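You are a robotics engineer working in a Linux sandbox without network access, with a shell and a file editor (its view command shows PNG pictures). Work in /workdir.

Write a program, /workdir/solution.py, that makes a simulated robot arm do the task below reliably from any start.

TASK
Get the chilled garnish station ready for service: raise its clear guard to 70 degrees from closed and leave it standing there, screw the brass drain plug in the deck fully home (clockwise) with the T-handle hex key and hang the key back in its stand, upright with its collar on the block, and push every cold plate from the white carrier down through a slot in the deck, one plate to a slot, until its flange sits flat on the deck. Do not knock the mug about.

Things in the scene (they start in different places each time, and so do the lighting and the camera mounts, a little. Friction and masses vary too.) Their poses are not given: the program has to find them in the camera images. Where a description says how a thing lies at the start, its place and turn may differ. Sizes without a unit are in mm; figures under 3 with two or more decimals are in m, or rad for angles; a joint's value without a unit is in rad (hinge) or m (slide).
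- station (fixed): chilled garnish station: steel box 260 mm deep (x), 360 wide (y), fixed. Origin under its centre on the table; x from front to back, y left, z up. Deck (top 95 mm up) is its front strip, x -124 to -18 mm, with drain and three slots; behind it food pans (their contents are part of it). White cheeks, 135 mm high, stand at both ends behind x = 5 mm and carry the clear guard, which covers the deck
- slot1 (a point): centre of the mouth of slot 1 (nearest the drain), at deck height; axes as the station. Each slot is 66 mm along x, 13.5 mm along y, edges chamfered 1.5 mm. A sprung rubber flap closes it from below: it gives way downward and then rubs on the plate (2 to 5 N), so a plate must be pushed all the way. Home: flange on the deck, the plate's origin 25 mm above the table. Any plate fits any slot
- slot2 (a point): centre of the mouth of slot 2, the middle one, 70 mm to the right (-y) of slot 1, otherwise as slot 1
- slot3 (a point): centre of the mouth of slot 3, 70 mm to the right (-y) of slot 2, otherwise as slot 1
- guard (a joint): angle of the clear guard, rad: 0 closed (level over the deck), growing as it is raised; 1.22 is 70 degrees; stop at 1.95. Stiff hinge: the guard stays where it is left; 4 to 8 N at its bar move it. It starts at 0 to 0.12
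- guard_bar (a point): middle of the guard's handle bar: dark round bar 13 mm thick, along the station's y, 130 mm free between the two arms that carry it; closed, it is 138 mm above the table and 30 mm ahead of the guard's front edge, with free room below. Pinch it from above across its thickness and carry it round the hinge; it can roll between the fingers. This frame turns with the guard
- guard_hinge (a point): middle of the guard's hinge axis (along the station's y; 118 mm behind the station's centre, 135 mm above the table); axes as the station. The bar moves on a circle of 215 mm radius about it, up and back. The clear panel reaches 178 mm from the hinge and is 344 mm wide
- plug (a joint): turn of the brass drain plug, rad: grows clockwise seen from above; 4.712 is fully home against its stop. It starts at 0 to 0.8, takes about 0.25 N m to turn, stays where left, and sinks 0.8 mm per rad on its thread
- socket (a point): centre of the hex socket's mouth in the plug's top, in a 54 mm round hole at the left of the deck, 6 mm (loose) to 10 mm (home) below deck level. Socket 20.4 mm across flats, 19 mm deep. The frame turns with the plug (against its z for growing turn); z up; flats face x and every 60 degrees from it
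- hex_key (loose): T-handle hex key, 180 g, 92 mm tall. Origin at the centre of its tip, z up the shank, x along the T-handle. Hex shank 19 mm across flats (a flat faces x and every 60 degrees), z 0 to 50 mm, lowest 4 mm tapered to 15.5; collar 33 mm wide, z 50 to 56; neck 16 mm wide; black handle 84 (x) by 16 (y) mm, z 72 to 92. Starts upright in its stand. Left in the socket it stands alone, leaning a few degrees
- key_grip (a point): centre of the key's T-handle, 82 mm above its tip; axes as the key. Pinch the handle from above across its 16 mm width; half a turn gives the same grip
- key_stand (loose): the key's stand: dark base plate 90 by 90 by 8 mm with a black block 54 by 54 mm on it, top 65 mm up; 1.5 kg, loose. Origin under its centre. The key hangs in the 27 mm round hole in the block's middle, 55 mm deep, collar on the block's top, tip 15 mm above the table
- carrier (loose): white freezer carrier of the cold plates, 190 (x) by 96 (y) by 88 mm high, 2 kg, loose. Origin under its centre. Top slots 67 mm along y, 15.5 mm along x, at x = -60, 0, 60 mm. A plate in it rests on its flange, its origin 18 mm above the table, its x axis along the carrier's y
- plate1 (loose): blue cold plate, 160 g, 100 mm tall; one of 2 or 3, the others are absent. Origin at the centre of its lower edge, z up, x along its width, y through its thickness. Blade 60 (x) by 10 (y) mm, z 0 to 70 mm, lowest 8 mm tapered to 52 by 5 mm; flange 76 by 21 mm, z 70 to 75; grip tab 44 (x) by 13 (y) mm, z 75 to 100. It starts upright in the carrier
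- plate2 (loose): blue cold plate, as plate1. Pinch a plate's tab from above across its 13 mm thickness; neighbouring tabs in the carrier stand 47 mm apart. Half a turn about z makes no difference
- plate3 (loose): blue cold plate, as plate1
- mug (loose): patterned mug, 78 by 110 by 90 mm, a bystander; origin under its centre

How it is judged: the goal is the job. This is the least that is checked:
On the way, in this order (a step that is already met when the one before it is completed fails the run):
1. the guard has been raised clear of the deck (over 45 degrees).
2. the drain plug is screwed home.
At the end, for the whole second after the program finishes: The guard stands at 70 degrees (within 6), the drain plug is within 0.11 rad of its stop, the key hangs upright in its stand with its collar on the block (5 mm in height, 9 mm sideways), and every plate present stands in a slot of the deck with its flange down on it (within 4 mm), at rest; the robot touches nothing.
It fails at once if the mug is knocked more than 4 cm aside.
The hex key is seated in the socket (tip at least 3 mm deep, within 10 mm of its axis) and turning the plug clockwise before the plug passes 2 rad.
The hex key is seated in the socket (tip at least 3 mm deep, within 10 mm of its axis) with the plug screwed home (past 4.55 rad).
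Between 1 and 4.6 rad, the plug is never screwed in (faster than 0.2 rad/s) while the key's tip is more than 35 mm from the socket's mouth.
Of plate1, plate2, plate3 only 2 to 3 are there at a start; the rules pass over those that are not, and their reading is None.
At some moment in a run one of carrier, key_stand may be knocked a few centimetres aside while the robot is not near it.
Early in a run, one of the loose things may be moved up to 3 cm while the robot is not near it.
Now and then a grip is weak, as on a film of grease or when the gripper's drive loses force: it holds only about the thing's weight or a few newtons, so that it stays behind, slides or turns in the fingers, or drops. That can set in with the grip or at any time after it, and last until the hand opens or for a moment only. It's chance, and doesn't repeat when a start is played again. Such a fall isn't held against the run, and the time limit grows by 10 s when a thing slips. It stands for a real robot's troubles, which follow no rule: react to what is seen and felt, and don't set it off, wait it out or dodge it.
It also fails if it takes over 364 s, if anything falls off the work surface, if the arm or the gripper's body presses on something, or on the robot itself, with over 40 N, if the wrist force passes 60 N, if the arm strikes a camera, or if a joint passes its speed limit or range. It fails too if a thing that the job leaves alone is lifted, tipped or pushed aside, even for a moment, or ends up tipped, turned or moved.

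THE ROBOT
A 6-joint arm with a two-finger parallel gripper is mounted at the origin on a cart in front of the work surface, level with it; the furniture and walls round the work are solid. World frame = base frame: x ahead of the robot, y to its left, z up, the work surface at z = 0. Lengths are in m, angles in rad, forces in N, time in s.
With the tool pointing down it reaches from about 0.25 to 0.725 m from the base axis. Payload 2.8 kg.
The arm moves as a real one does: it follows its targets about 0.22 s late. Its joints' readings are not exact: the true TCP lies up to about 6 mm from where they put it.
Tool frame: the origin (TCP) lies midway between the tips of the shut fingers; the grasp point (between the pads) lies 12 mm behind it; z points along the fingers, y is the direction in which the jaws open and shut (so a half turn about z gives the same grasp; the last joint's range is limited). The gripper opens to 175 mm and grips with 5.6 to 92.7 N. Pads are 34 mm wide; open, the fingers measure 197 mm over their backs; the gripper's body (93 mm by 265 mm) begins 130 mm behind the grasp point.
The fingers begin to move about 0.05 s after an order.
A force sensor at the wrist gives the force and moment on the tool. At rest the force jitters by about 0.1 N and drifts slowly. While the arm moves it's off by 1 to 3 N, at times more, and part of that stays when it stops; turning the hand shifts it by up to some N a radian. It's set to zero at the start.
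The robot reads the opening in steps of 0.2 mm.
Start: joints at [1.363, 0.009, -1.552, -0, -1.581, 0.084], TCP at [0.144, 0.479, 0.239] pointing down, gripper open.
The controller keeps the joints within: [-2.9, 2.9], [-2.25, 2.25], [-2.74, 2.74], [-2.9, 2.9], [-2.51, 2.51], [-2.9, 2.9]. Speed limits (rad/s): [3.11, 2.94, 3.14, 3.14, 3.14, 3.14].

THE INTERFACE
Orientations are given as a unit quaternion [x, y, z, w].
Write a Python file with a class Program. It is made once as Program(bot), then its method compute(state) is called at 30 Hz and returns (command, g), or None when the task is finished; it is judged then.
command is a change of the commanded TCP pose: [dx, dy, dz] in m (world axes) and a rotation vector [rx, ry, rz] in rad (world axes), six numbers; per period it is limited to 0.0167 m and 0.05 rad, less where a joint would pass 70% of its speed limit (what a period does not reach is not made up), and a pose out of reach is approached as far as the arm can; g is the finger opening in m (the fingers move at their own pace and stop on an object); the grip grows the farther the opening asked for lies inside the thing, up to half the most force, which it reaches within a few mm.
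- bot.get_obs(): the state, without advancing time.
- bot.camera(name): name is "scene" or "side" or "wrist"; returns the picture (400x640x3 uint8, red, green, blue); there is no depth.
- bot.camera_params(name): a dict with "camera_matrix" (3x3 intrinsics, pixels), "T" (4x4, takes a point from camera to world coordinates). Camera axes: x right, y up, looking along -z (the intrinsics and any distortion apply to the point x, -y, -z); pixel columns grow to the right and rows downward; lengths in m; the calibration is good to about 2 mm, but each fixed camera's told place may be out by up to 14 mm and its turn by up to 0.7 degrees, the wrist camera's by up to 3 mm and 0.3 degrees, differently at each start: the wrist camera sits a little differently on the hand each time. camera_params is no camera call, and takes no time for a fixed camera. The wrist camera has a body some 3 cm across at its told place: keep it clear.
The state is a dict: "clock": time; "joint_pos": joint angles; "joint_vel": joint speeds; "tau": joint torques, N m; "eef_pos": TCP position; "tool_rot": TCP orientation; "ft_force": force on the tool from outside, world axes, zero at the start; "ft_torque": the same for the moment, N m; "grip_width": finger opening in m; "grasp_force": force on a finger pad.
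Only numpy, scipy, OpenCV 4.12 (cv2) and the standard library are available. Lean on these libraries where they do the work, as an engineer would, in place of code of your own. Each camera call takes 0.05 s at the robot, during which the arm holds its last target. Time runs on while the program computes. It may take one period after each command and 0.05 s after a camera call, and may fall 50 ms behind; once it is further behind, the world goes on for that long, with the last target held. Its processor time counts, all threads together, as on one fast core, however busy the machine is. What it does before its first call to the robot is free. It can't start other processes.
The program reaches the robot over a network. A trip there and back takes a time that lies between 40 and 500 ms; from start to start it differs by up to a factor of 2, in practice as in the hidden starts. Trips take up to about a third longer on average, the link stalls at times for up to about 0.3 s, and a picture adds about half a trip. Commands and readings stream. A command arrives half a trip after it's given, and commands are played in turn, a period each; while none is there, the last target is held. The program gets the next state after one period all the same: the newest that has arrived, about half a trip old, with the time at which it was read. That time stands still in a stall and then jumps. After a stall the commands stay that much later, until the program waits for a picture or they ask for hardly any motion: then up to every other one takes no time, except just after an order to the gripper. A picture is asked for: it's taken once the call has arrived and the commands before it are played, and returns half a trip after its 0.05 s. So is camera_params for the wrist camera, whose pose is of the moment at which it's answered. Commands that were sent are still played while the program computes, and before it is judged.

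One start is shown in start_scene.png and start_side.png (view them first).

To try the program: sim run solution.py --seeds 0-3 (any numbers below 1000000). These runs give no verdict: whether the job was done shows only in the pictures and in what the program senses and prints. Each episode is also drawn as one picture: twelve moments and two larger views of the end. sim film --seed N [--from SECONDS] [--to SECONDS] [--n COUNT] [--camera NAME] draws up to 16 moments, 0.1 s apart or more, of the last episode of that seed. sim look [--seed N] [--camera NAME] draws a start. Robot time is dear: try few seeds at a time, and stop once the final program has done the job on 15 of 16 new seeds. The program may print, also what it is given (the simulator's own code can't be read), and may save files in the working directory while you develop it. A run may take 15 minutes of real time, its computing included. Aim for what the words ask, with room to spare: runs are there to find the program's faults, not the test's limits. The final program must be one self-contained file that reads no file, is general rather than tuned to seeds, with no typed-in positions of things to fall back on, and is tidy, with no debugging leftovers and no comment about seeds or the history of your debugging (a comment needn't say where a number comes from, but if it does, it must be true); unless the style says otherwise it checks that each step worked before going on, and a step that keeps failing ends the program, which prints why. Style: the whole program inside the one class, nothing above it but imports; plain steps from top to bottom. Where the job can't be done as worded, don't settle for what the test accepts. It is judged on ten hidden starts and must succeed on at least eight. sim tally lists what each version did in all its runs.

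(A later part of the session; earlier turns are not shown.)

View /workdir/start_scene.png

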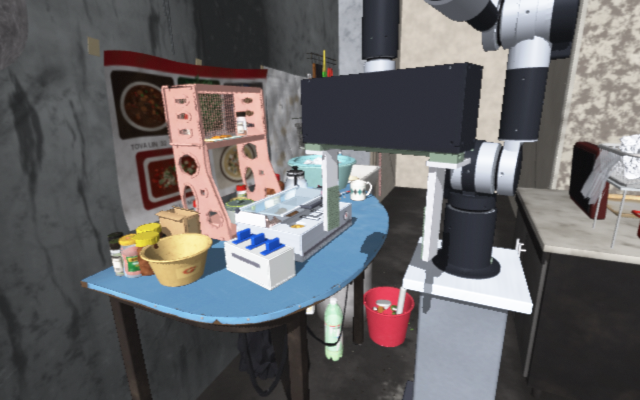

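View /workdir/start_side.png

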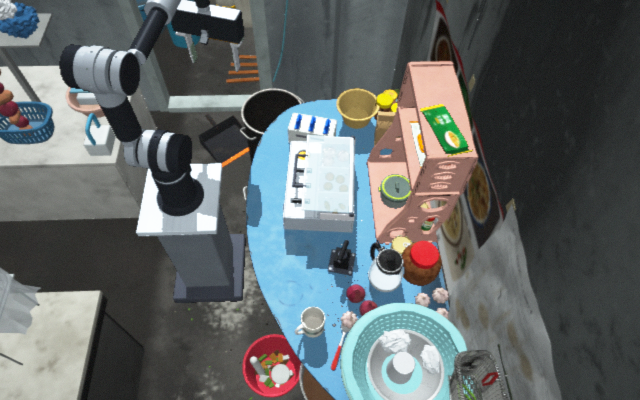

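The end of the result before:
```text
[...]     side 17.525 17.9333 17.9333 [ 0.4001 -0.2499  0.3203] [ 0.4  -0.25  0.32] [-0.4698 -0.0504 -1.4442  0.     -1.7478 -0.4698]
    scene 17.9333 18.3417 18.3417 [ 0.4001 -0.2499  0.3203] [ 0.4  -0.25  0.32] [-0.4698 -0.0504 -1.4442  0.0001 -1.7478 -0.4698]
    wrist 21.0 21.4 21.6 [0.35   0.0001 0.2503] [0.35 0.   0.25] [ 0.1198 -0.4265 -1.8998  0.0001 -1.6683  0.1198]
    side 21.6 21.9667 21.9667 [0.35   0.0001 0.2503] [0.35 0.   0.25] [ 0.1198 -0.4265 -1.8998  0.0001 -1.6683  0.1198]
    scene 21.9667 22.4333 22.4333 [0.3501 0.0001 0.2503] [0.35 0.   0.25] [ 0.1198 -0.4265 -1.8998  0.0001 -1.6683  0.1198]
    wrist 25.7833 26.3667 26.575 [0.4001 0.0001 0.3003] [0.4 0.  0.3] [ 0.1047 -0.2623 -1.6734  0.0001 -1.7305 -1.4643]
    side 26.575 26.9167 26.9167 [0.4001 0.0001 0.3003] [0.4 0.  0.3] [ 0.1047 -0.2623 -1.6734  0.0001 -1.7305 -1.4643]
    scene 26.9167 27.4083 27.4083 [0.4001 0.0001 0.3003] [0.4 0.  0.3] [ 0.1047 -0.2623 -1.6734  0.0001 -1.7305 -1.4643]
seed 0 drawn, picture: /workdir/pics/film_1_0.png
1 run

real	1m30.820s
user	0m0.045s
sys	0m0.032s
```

```bash
cd /workdir; python3 -c "
import pickle,cv2,numpy as np
l,s=pickle.load(open('d/p1.pkl','rb'))
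w=[x[1][...,::-1] for x in s if x[0]=='wrist'][1:]
w=[cv2.resize(x,None,fx=1.5,fy=1.5,interpolation=cv2.INTER_CUBIC) for x in w]
cv2.imwrite('m1.png',np.vstack([np.hstack(w[i:i+2]) for i in (0,2,4)]))
"
```

View /workdir/m1.png

View /workdir/pics/film_1_0.png

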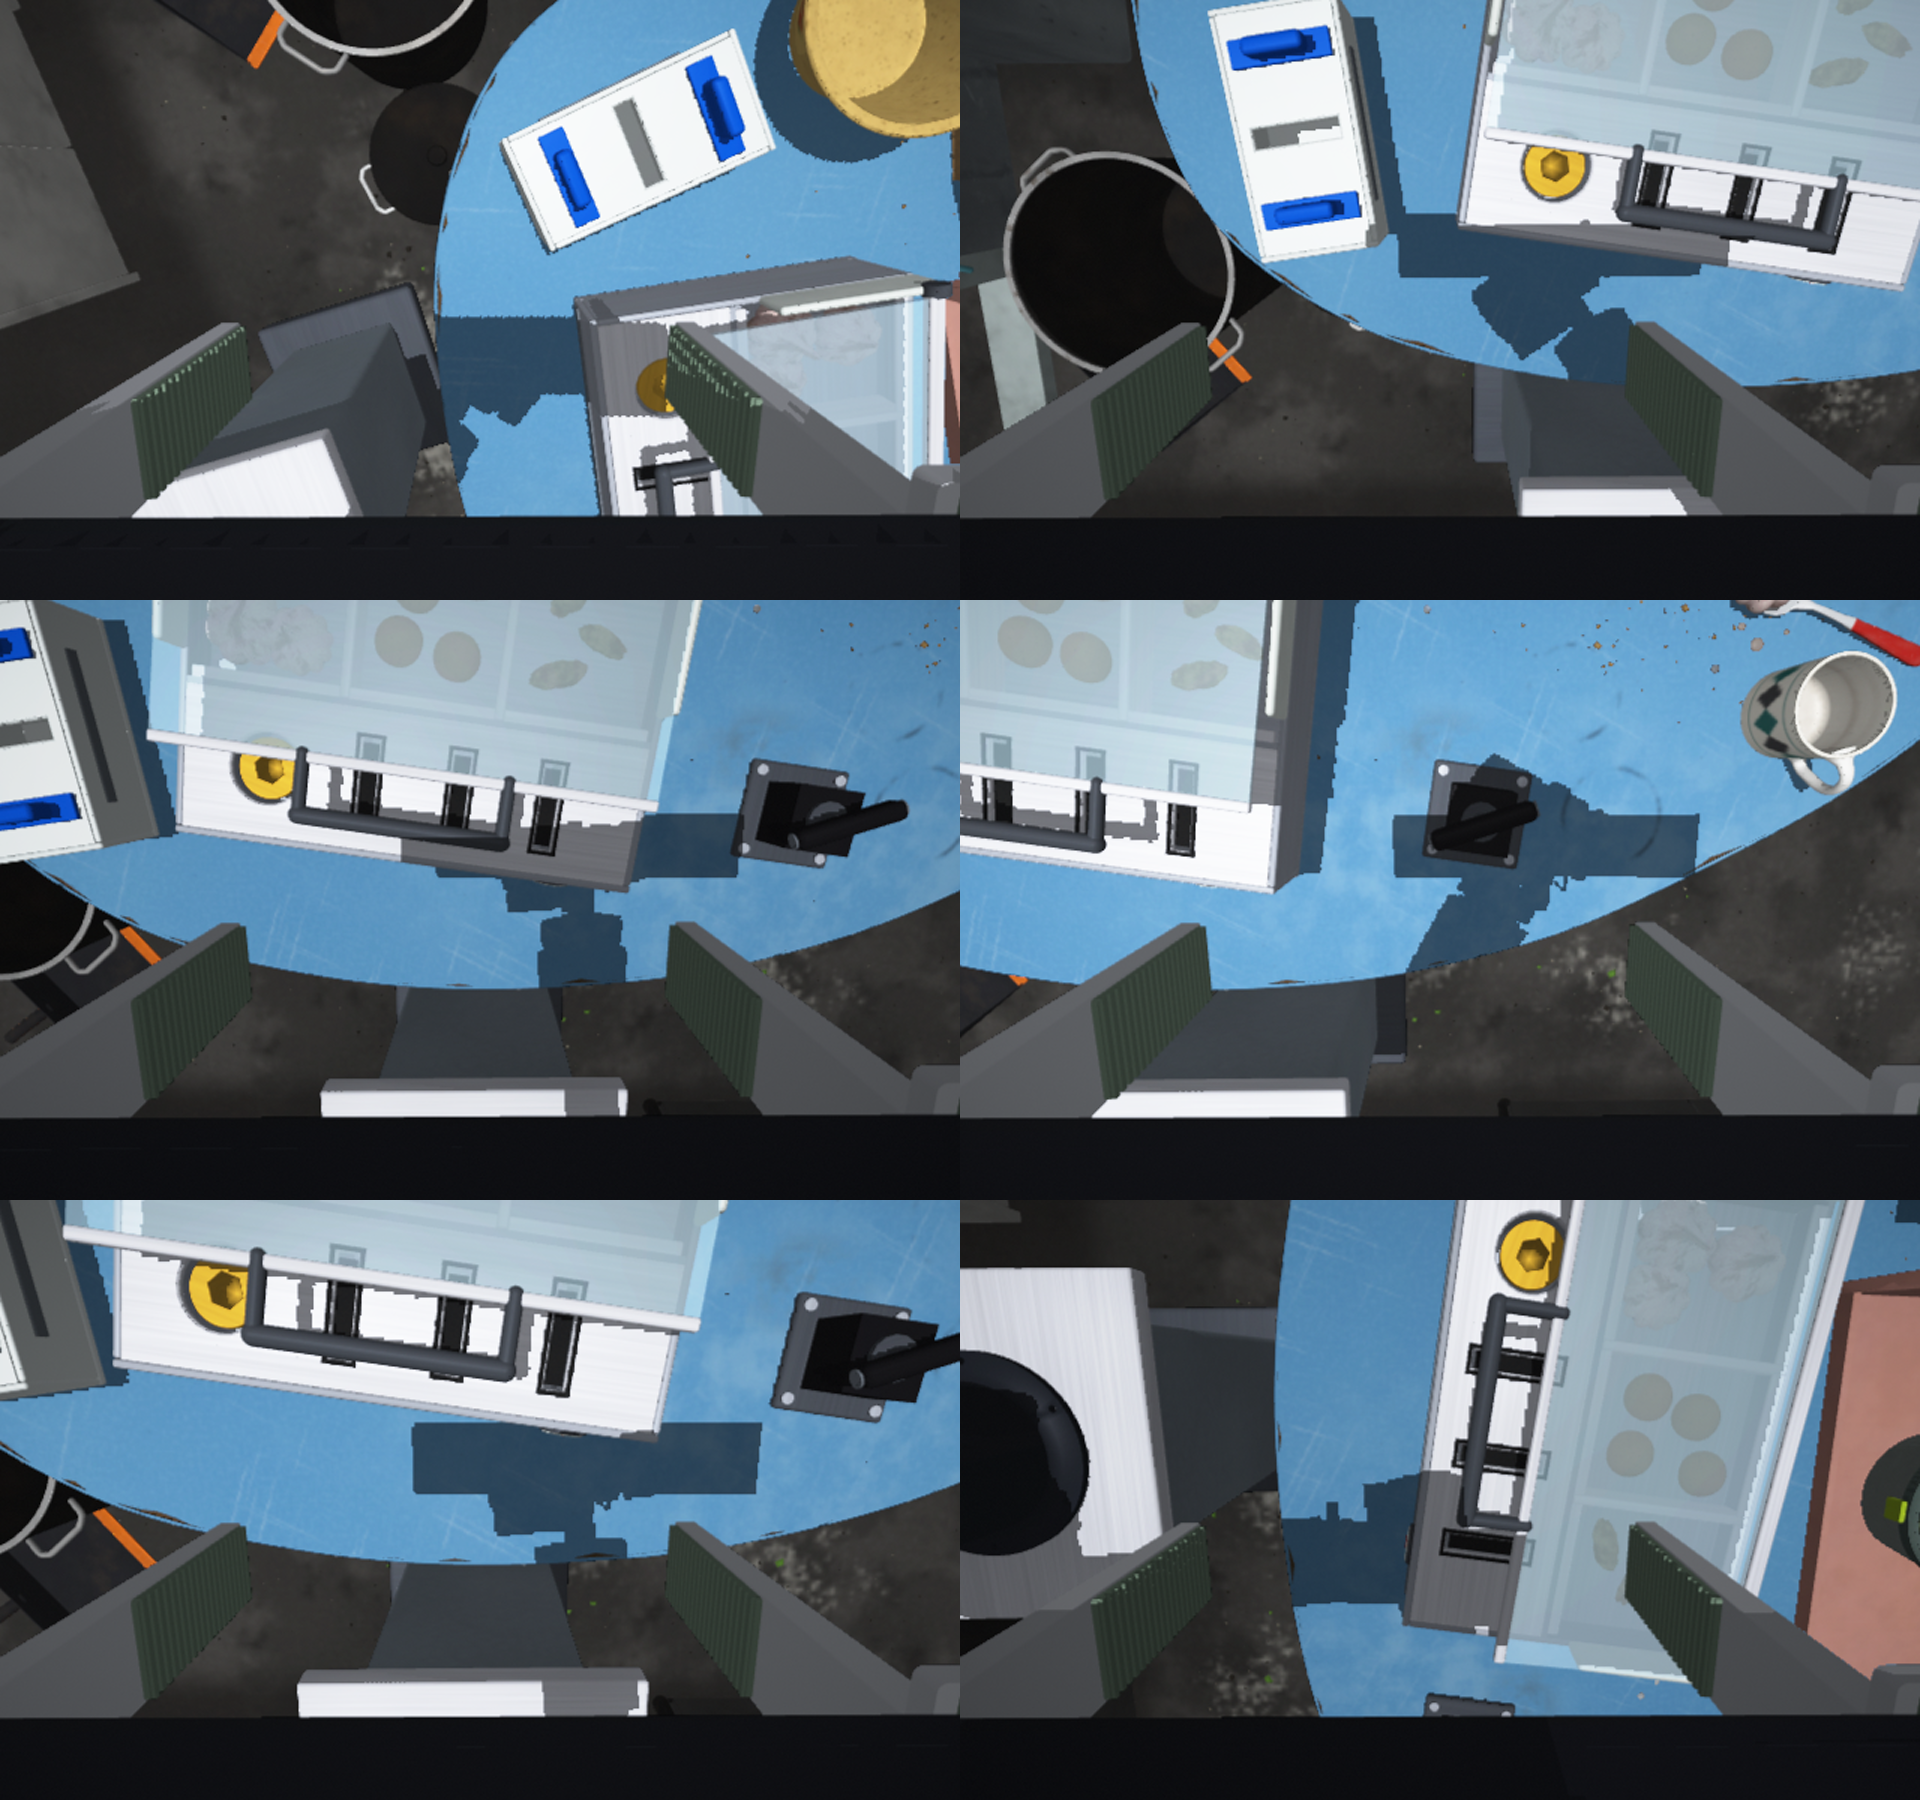

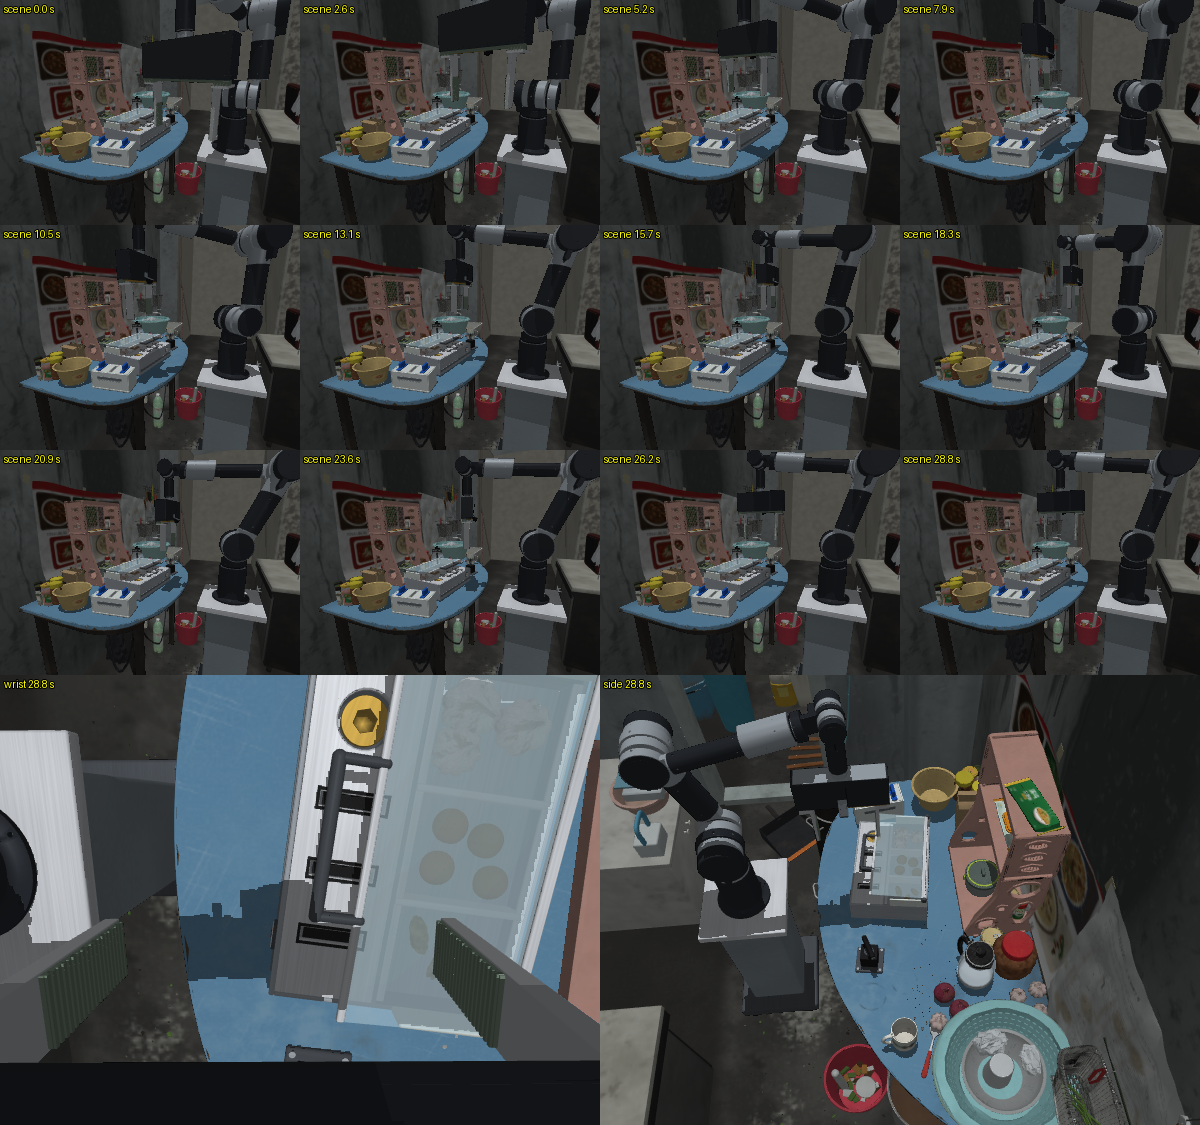

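```bash
cd /workdir; cat > u.py <<'E'
import pickle,cv2,numpy as np
from scipy.spatial.transform import Rotation as Rot
np.set_printoptions(precision=4,suppress=True,linewidth=170)
def P(c):
    return c['camera_matrix']@np.diag([1,-1,-1.])@np.linalg.inv(c['T'])[:3]
def proj(c,X):
    X=np.atleast_2d(X);h=np.c_[X,np.ones(len(X))]@P(c).T;return h[:,:2]/h[:,2:]
def back(c,uv,z):
    H=P(c)@np.array([[1,0,0],[0,1,0],[0,0,z],[0,0,1]]);h=np.linalg.solve(H,np.r_[uv,1]);return h[:2]/h[2]
def ortho(im,c,z,ctr,yaw,size,res):
    w,h=int(size[0]/res),int(size[1]/res);co,s=np.cos(yaw),np.sin(yaw)
    A=np.array([[co,-s,ctr[0]],[s,co,ctr[1]],[0,0,z],[0,0,1]])@np.array([[res,0,-res*w/2],[0,-res,res*h/2],[0,0,1]])
    return cv2.warpPerspective(im,P(c)@A,(w,h),flags=cv2.INTER_CUBIC|cv2.WARP_INVERSE_MAP)
def tri(obs):
    A=[]
    for c,uv in obs:
        p=P(c);A+=[uv[0]*p[2]-p[0],uv[1]*p[2]-p[1]]
    v=np.linalg.svd(np.array(A))[2][-1];return v[:3]/v[3]
E
python3 -c "
from u import *
l,s=pickle.load(open('d/p1.pkl','rb'))
W=[x for x in s if x[0]=='wrist']
for n,im,c,o in W:
    T=np.eye(4);T[:3,:3]=Rot.from_quat(o['tool_rot']).as_matrix();T[:3,3]=o['eef_pos']
    M=np.linalg.inv(T)@c['T'];print(M[:3,3],Rot.from_matrix(M[:3,:3]).as_rotvec(),o['ft_force'],o['ft_torque'])
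o=[ortho(W[i][1],W[i][2],.095,(.45,0),0,(.3,.44),.0005)[...,::-1] for i in (3,5,6)]
cv2.imwrite('m1.png',np.hstack(o))
S=[x for x in s if x[0]=='side'][0];C=[x for x in s if x[0]=='scene'][3]
cv2.imwrite('m2.png',np.vstack([cv2.resize(x[1][...,::-1],None,fx=2,fy=2,interpolation=cv2.INTER_CUBIC) for x in (S,C)]))
"
```

View /workdir/m1.png

View /workdir/m2.png

```bash
cd /workdir; time (for s in $(seq 6 29); do sim look --seed $s --camera side; done >/dev/null); python3 -c "
import cv2,numpy as np
ims=[cv2.resize(cv2.imread(f'pics/look_{i}.png')[70:370,220:460],None,fx=1.33,fy=1.33) for i in range(19,43)]
cv2.imwrite('m3.png',np.vstack([np.hstack(ims[i:i+6]) for i in range(0,24,6)]))"
```

View /workdir/m3.png

```text
[ 0.0805  0.013  -0.2426] [2.1002 2.0989 0.2434] [ 0.1373  0.0619 -0.2511] [ 0.0021 -0.0106  0.0068]
[ 0.0805  0.013  -0.2426] [2.1002 2.0989 0.2434] [-0.2957  0.2652 -0.2006] [ 0.016  -0.0006  0.0004]
[ 0.0805  0.013  -0.2426] [2.1002 2.0989 0.2434] [ 2.5573 -2.808   0.0741] [-0.0731 -0.0753 -0.0327]
[ 0.0805  0.013  -0.2426] [2.1002 2.0988 0.2434] [ 2.6703 -2.6804  0.0483] [-0.074  -0.0829 -0.0323]
[ 0.0805  0.013  -0.2426] [2.1002 2.0989 0.2434] [ 2.6184 -2.6775  0.0047] [-0.0803 -0.0719 -0.0241]
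[ 0.0805  0.013  -0.2426] [2.1002 2.0989 0.2433] [ 2.9318 -2.9952  0.2354] [-0.0804 -0.0789 -0.0293]
[ 0.0805  0.013  -0.2426] [2.1002 2.0989 0.2434] [-1.0163  0.1749  0.1643] [ 0.0195  0.0587 -0.0045]
```

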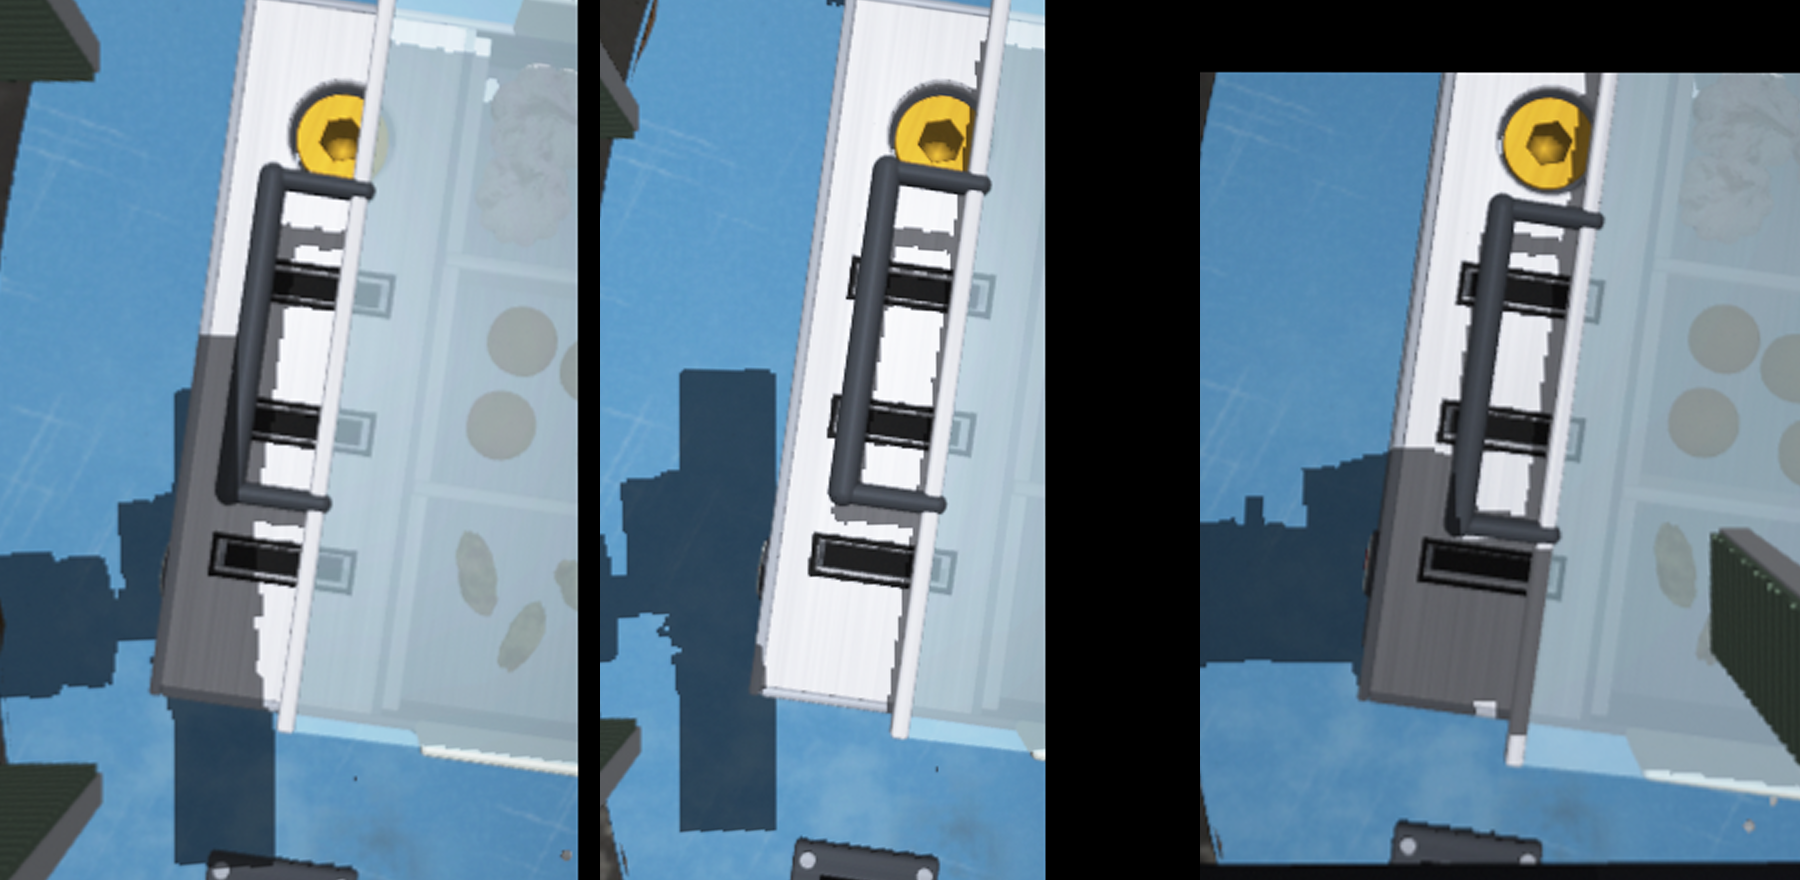

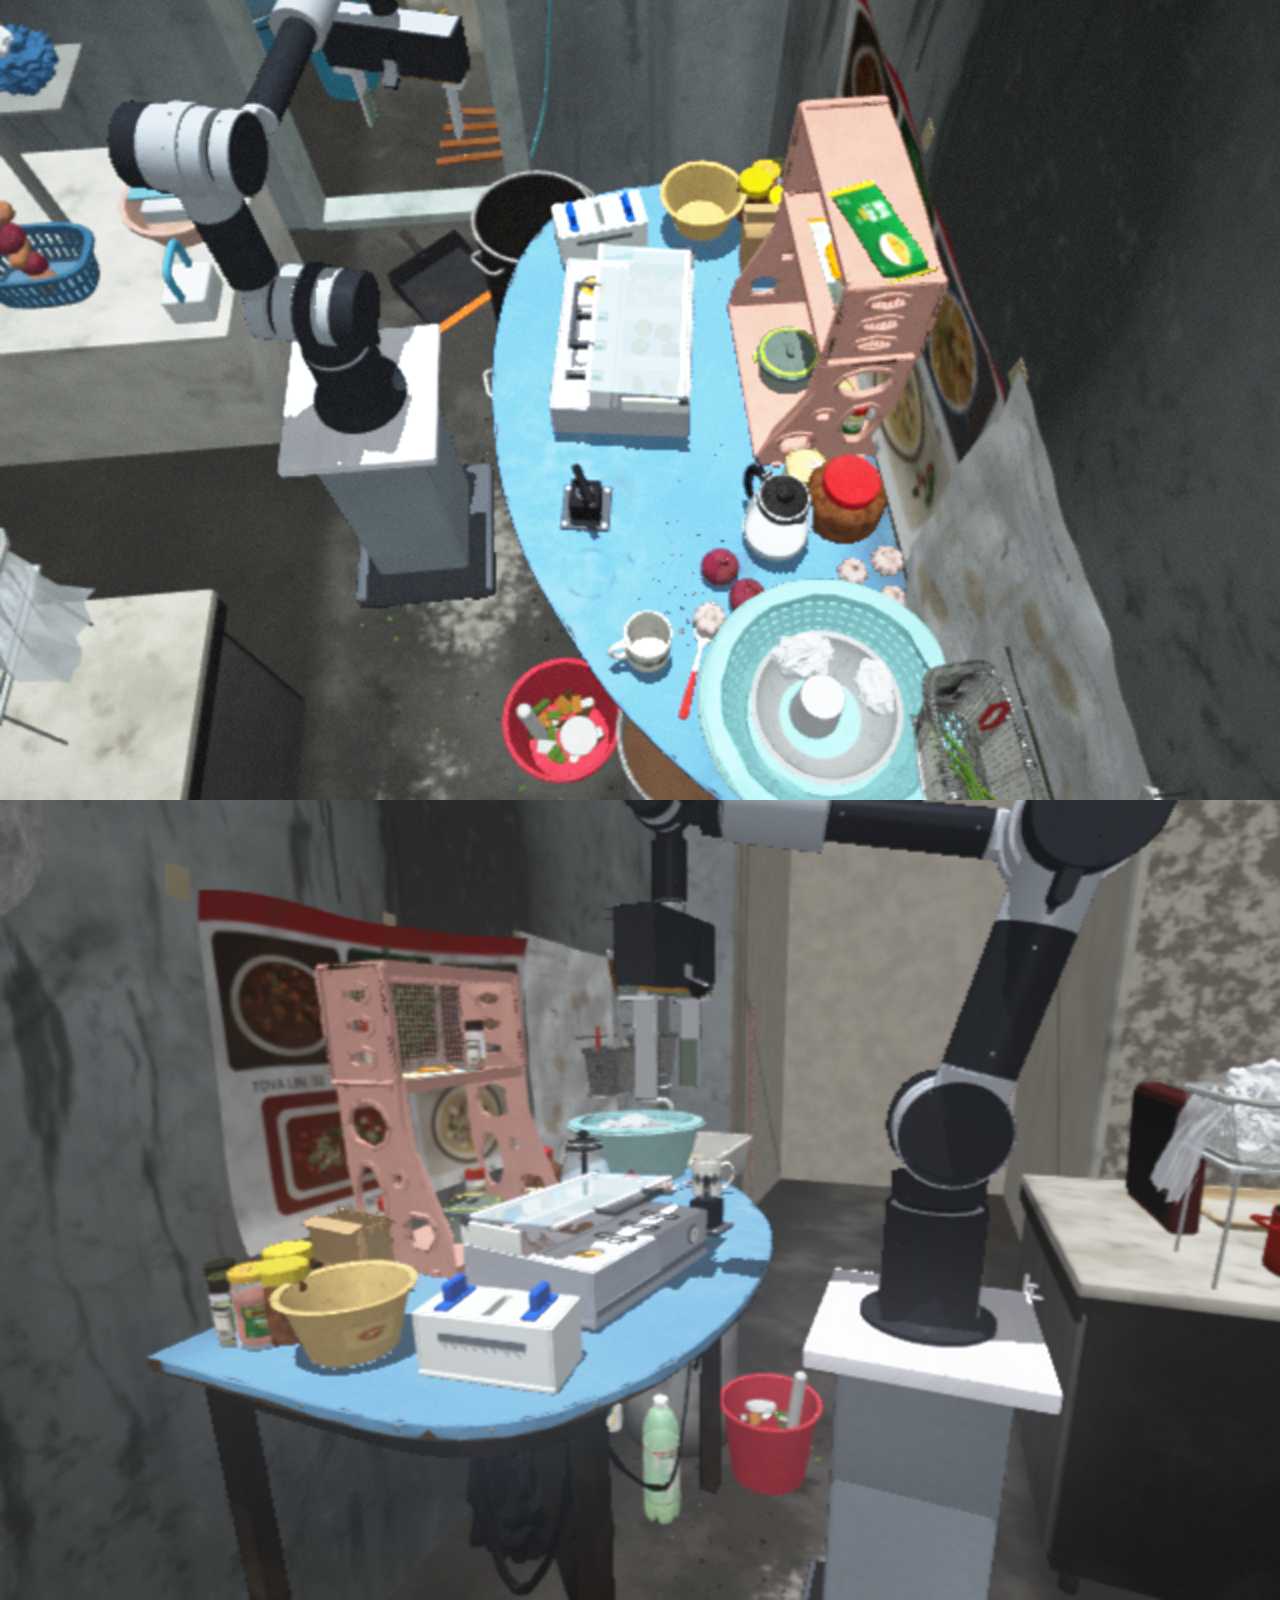

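```text

real	3m15.616s
user	0m1.446s
sys	0m0.605s
```

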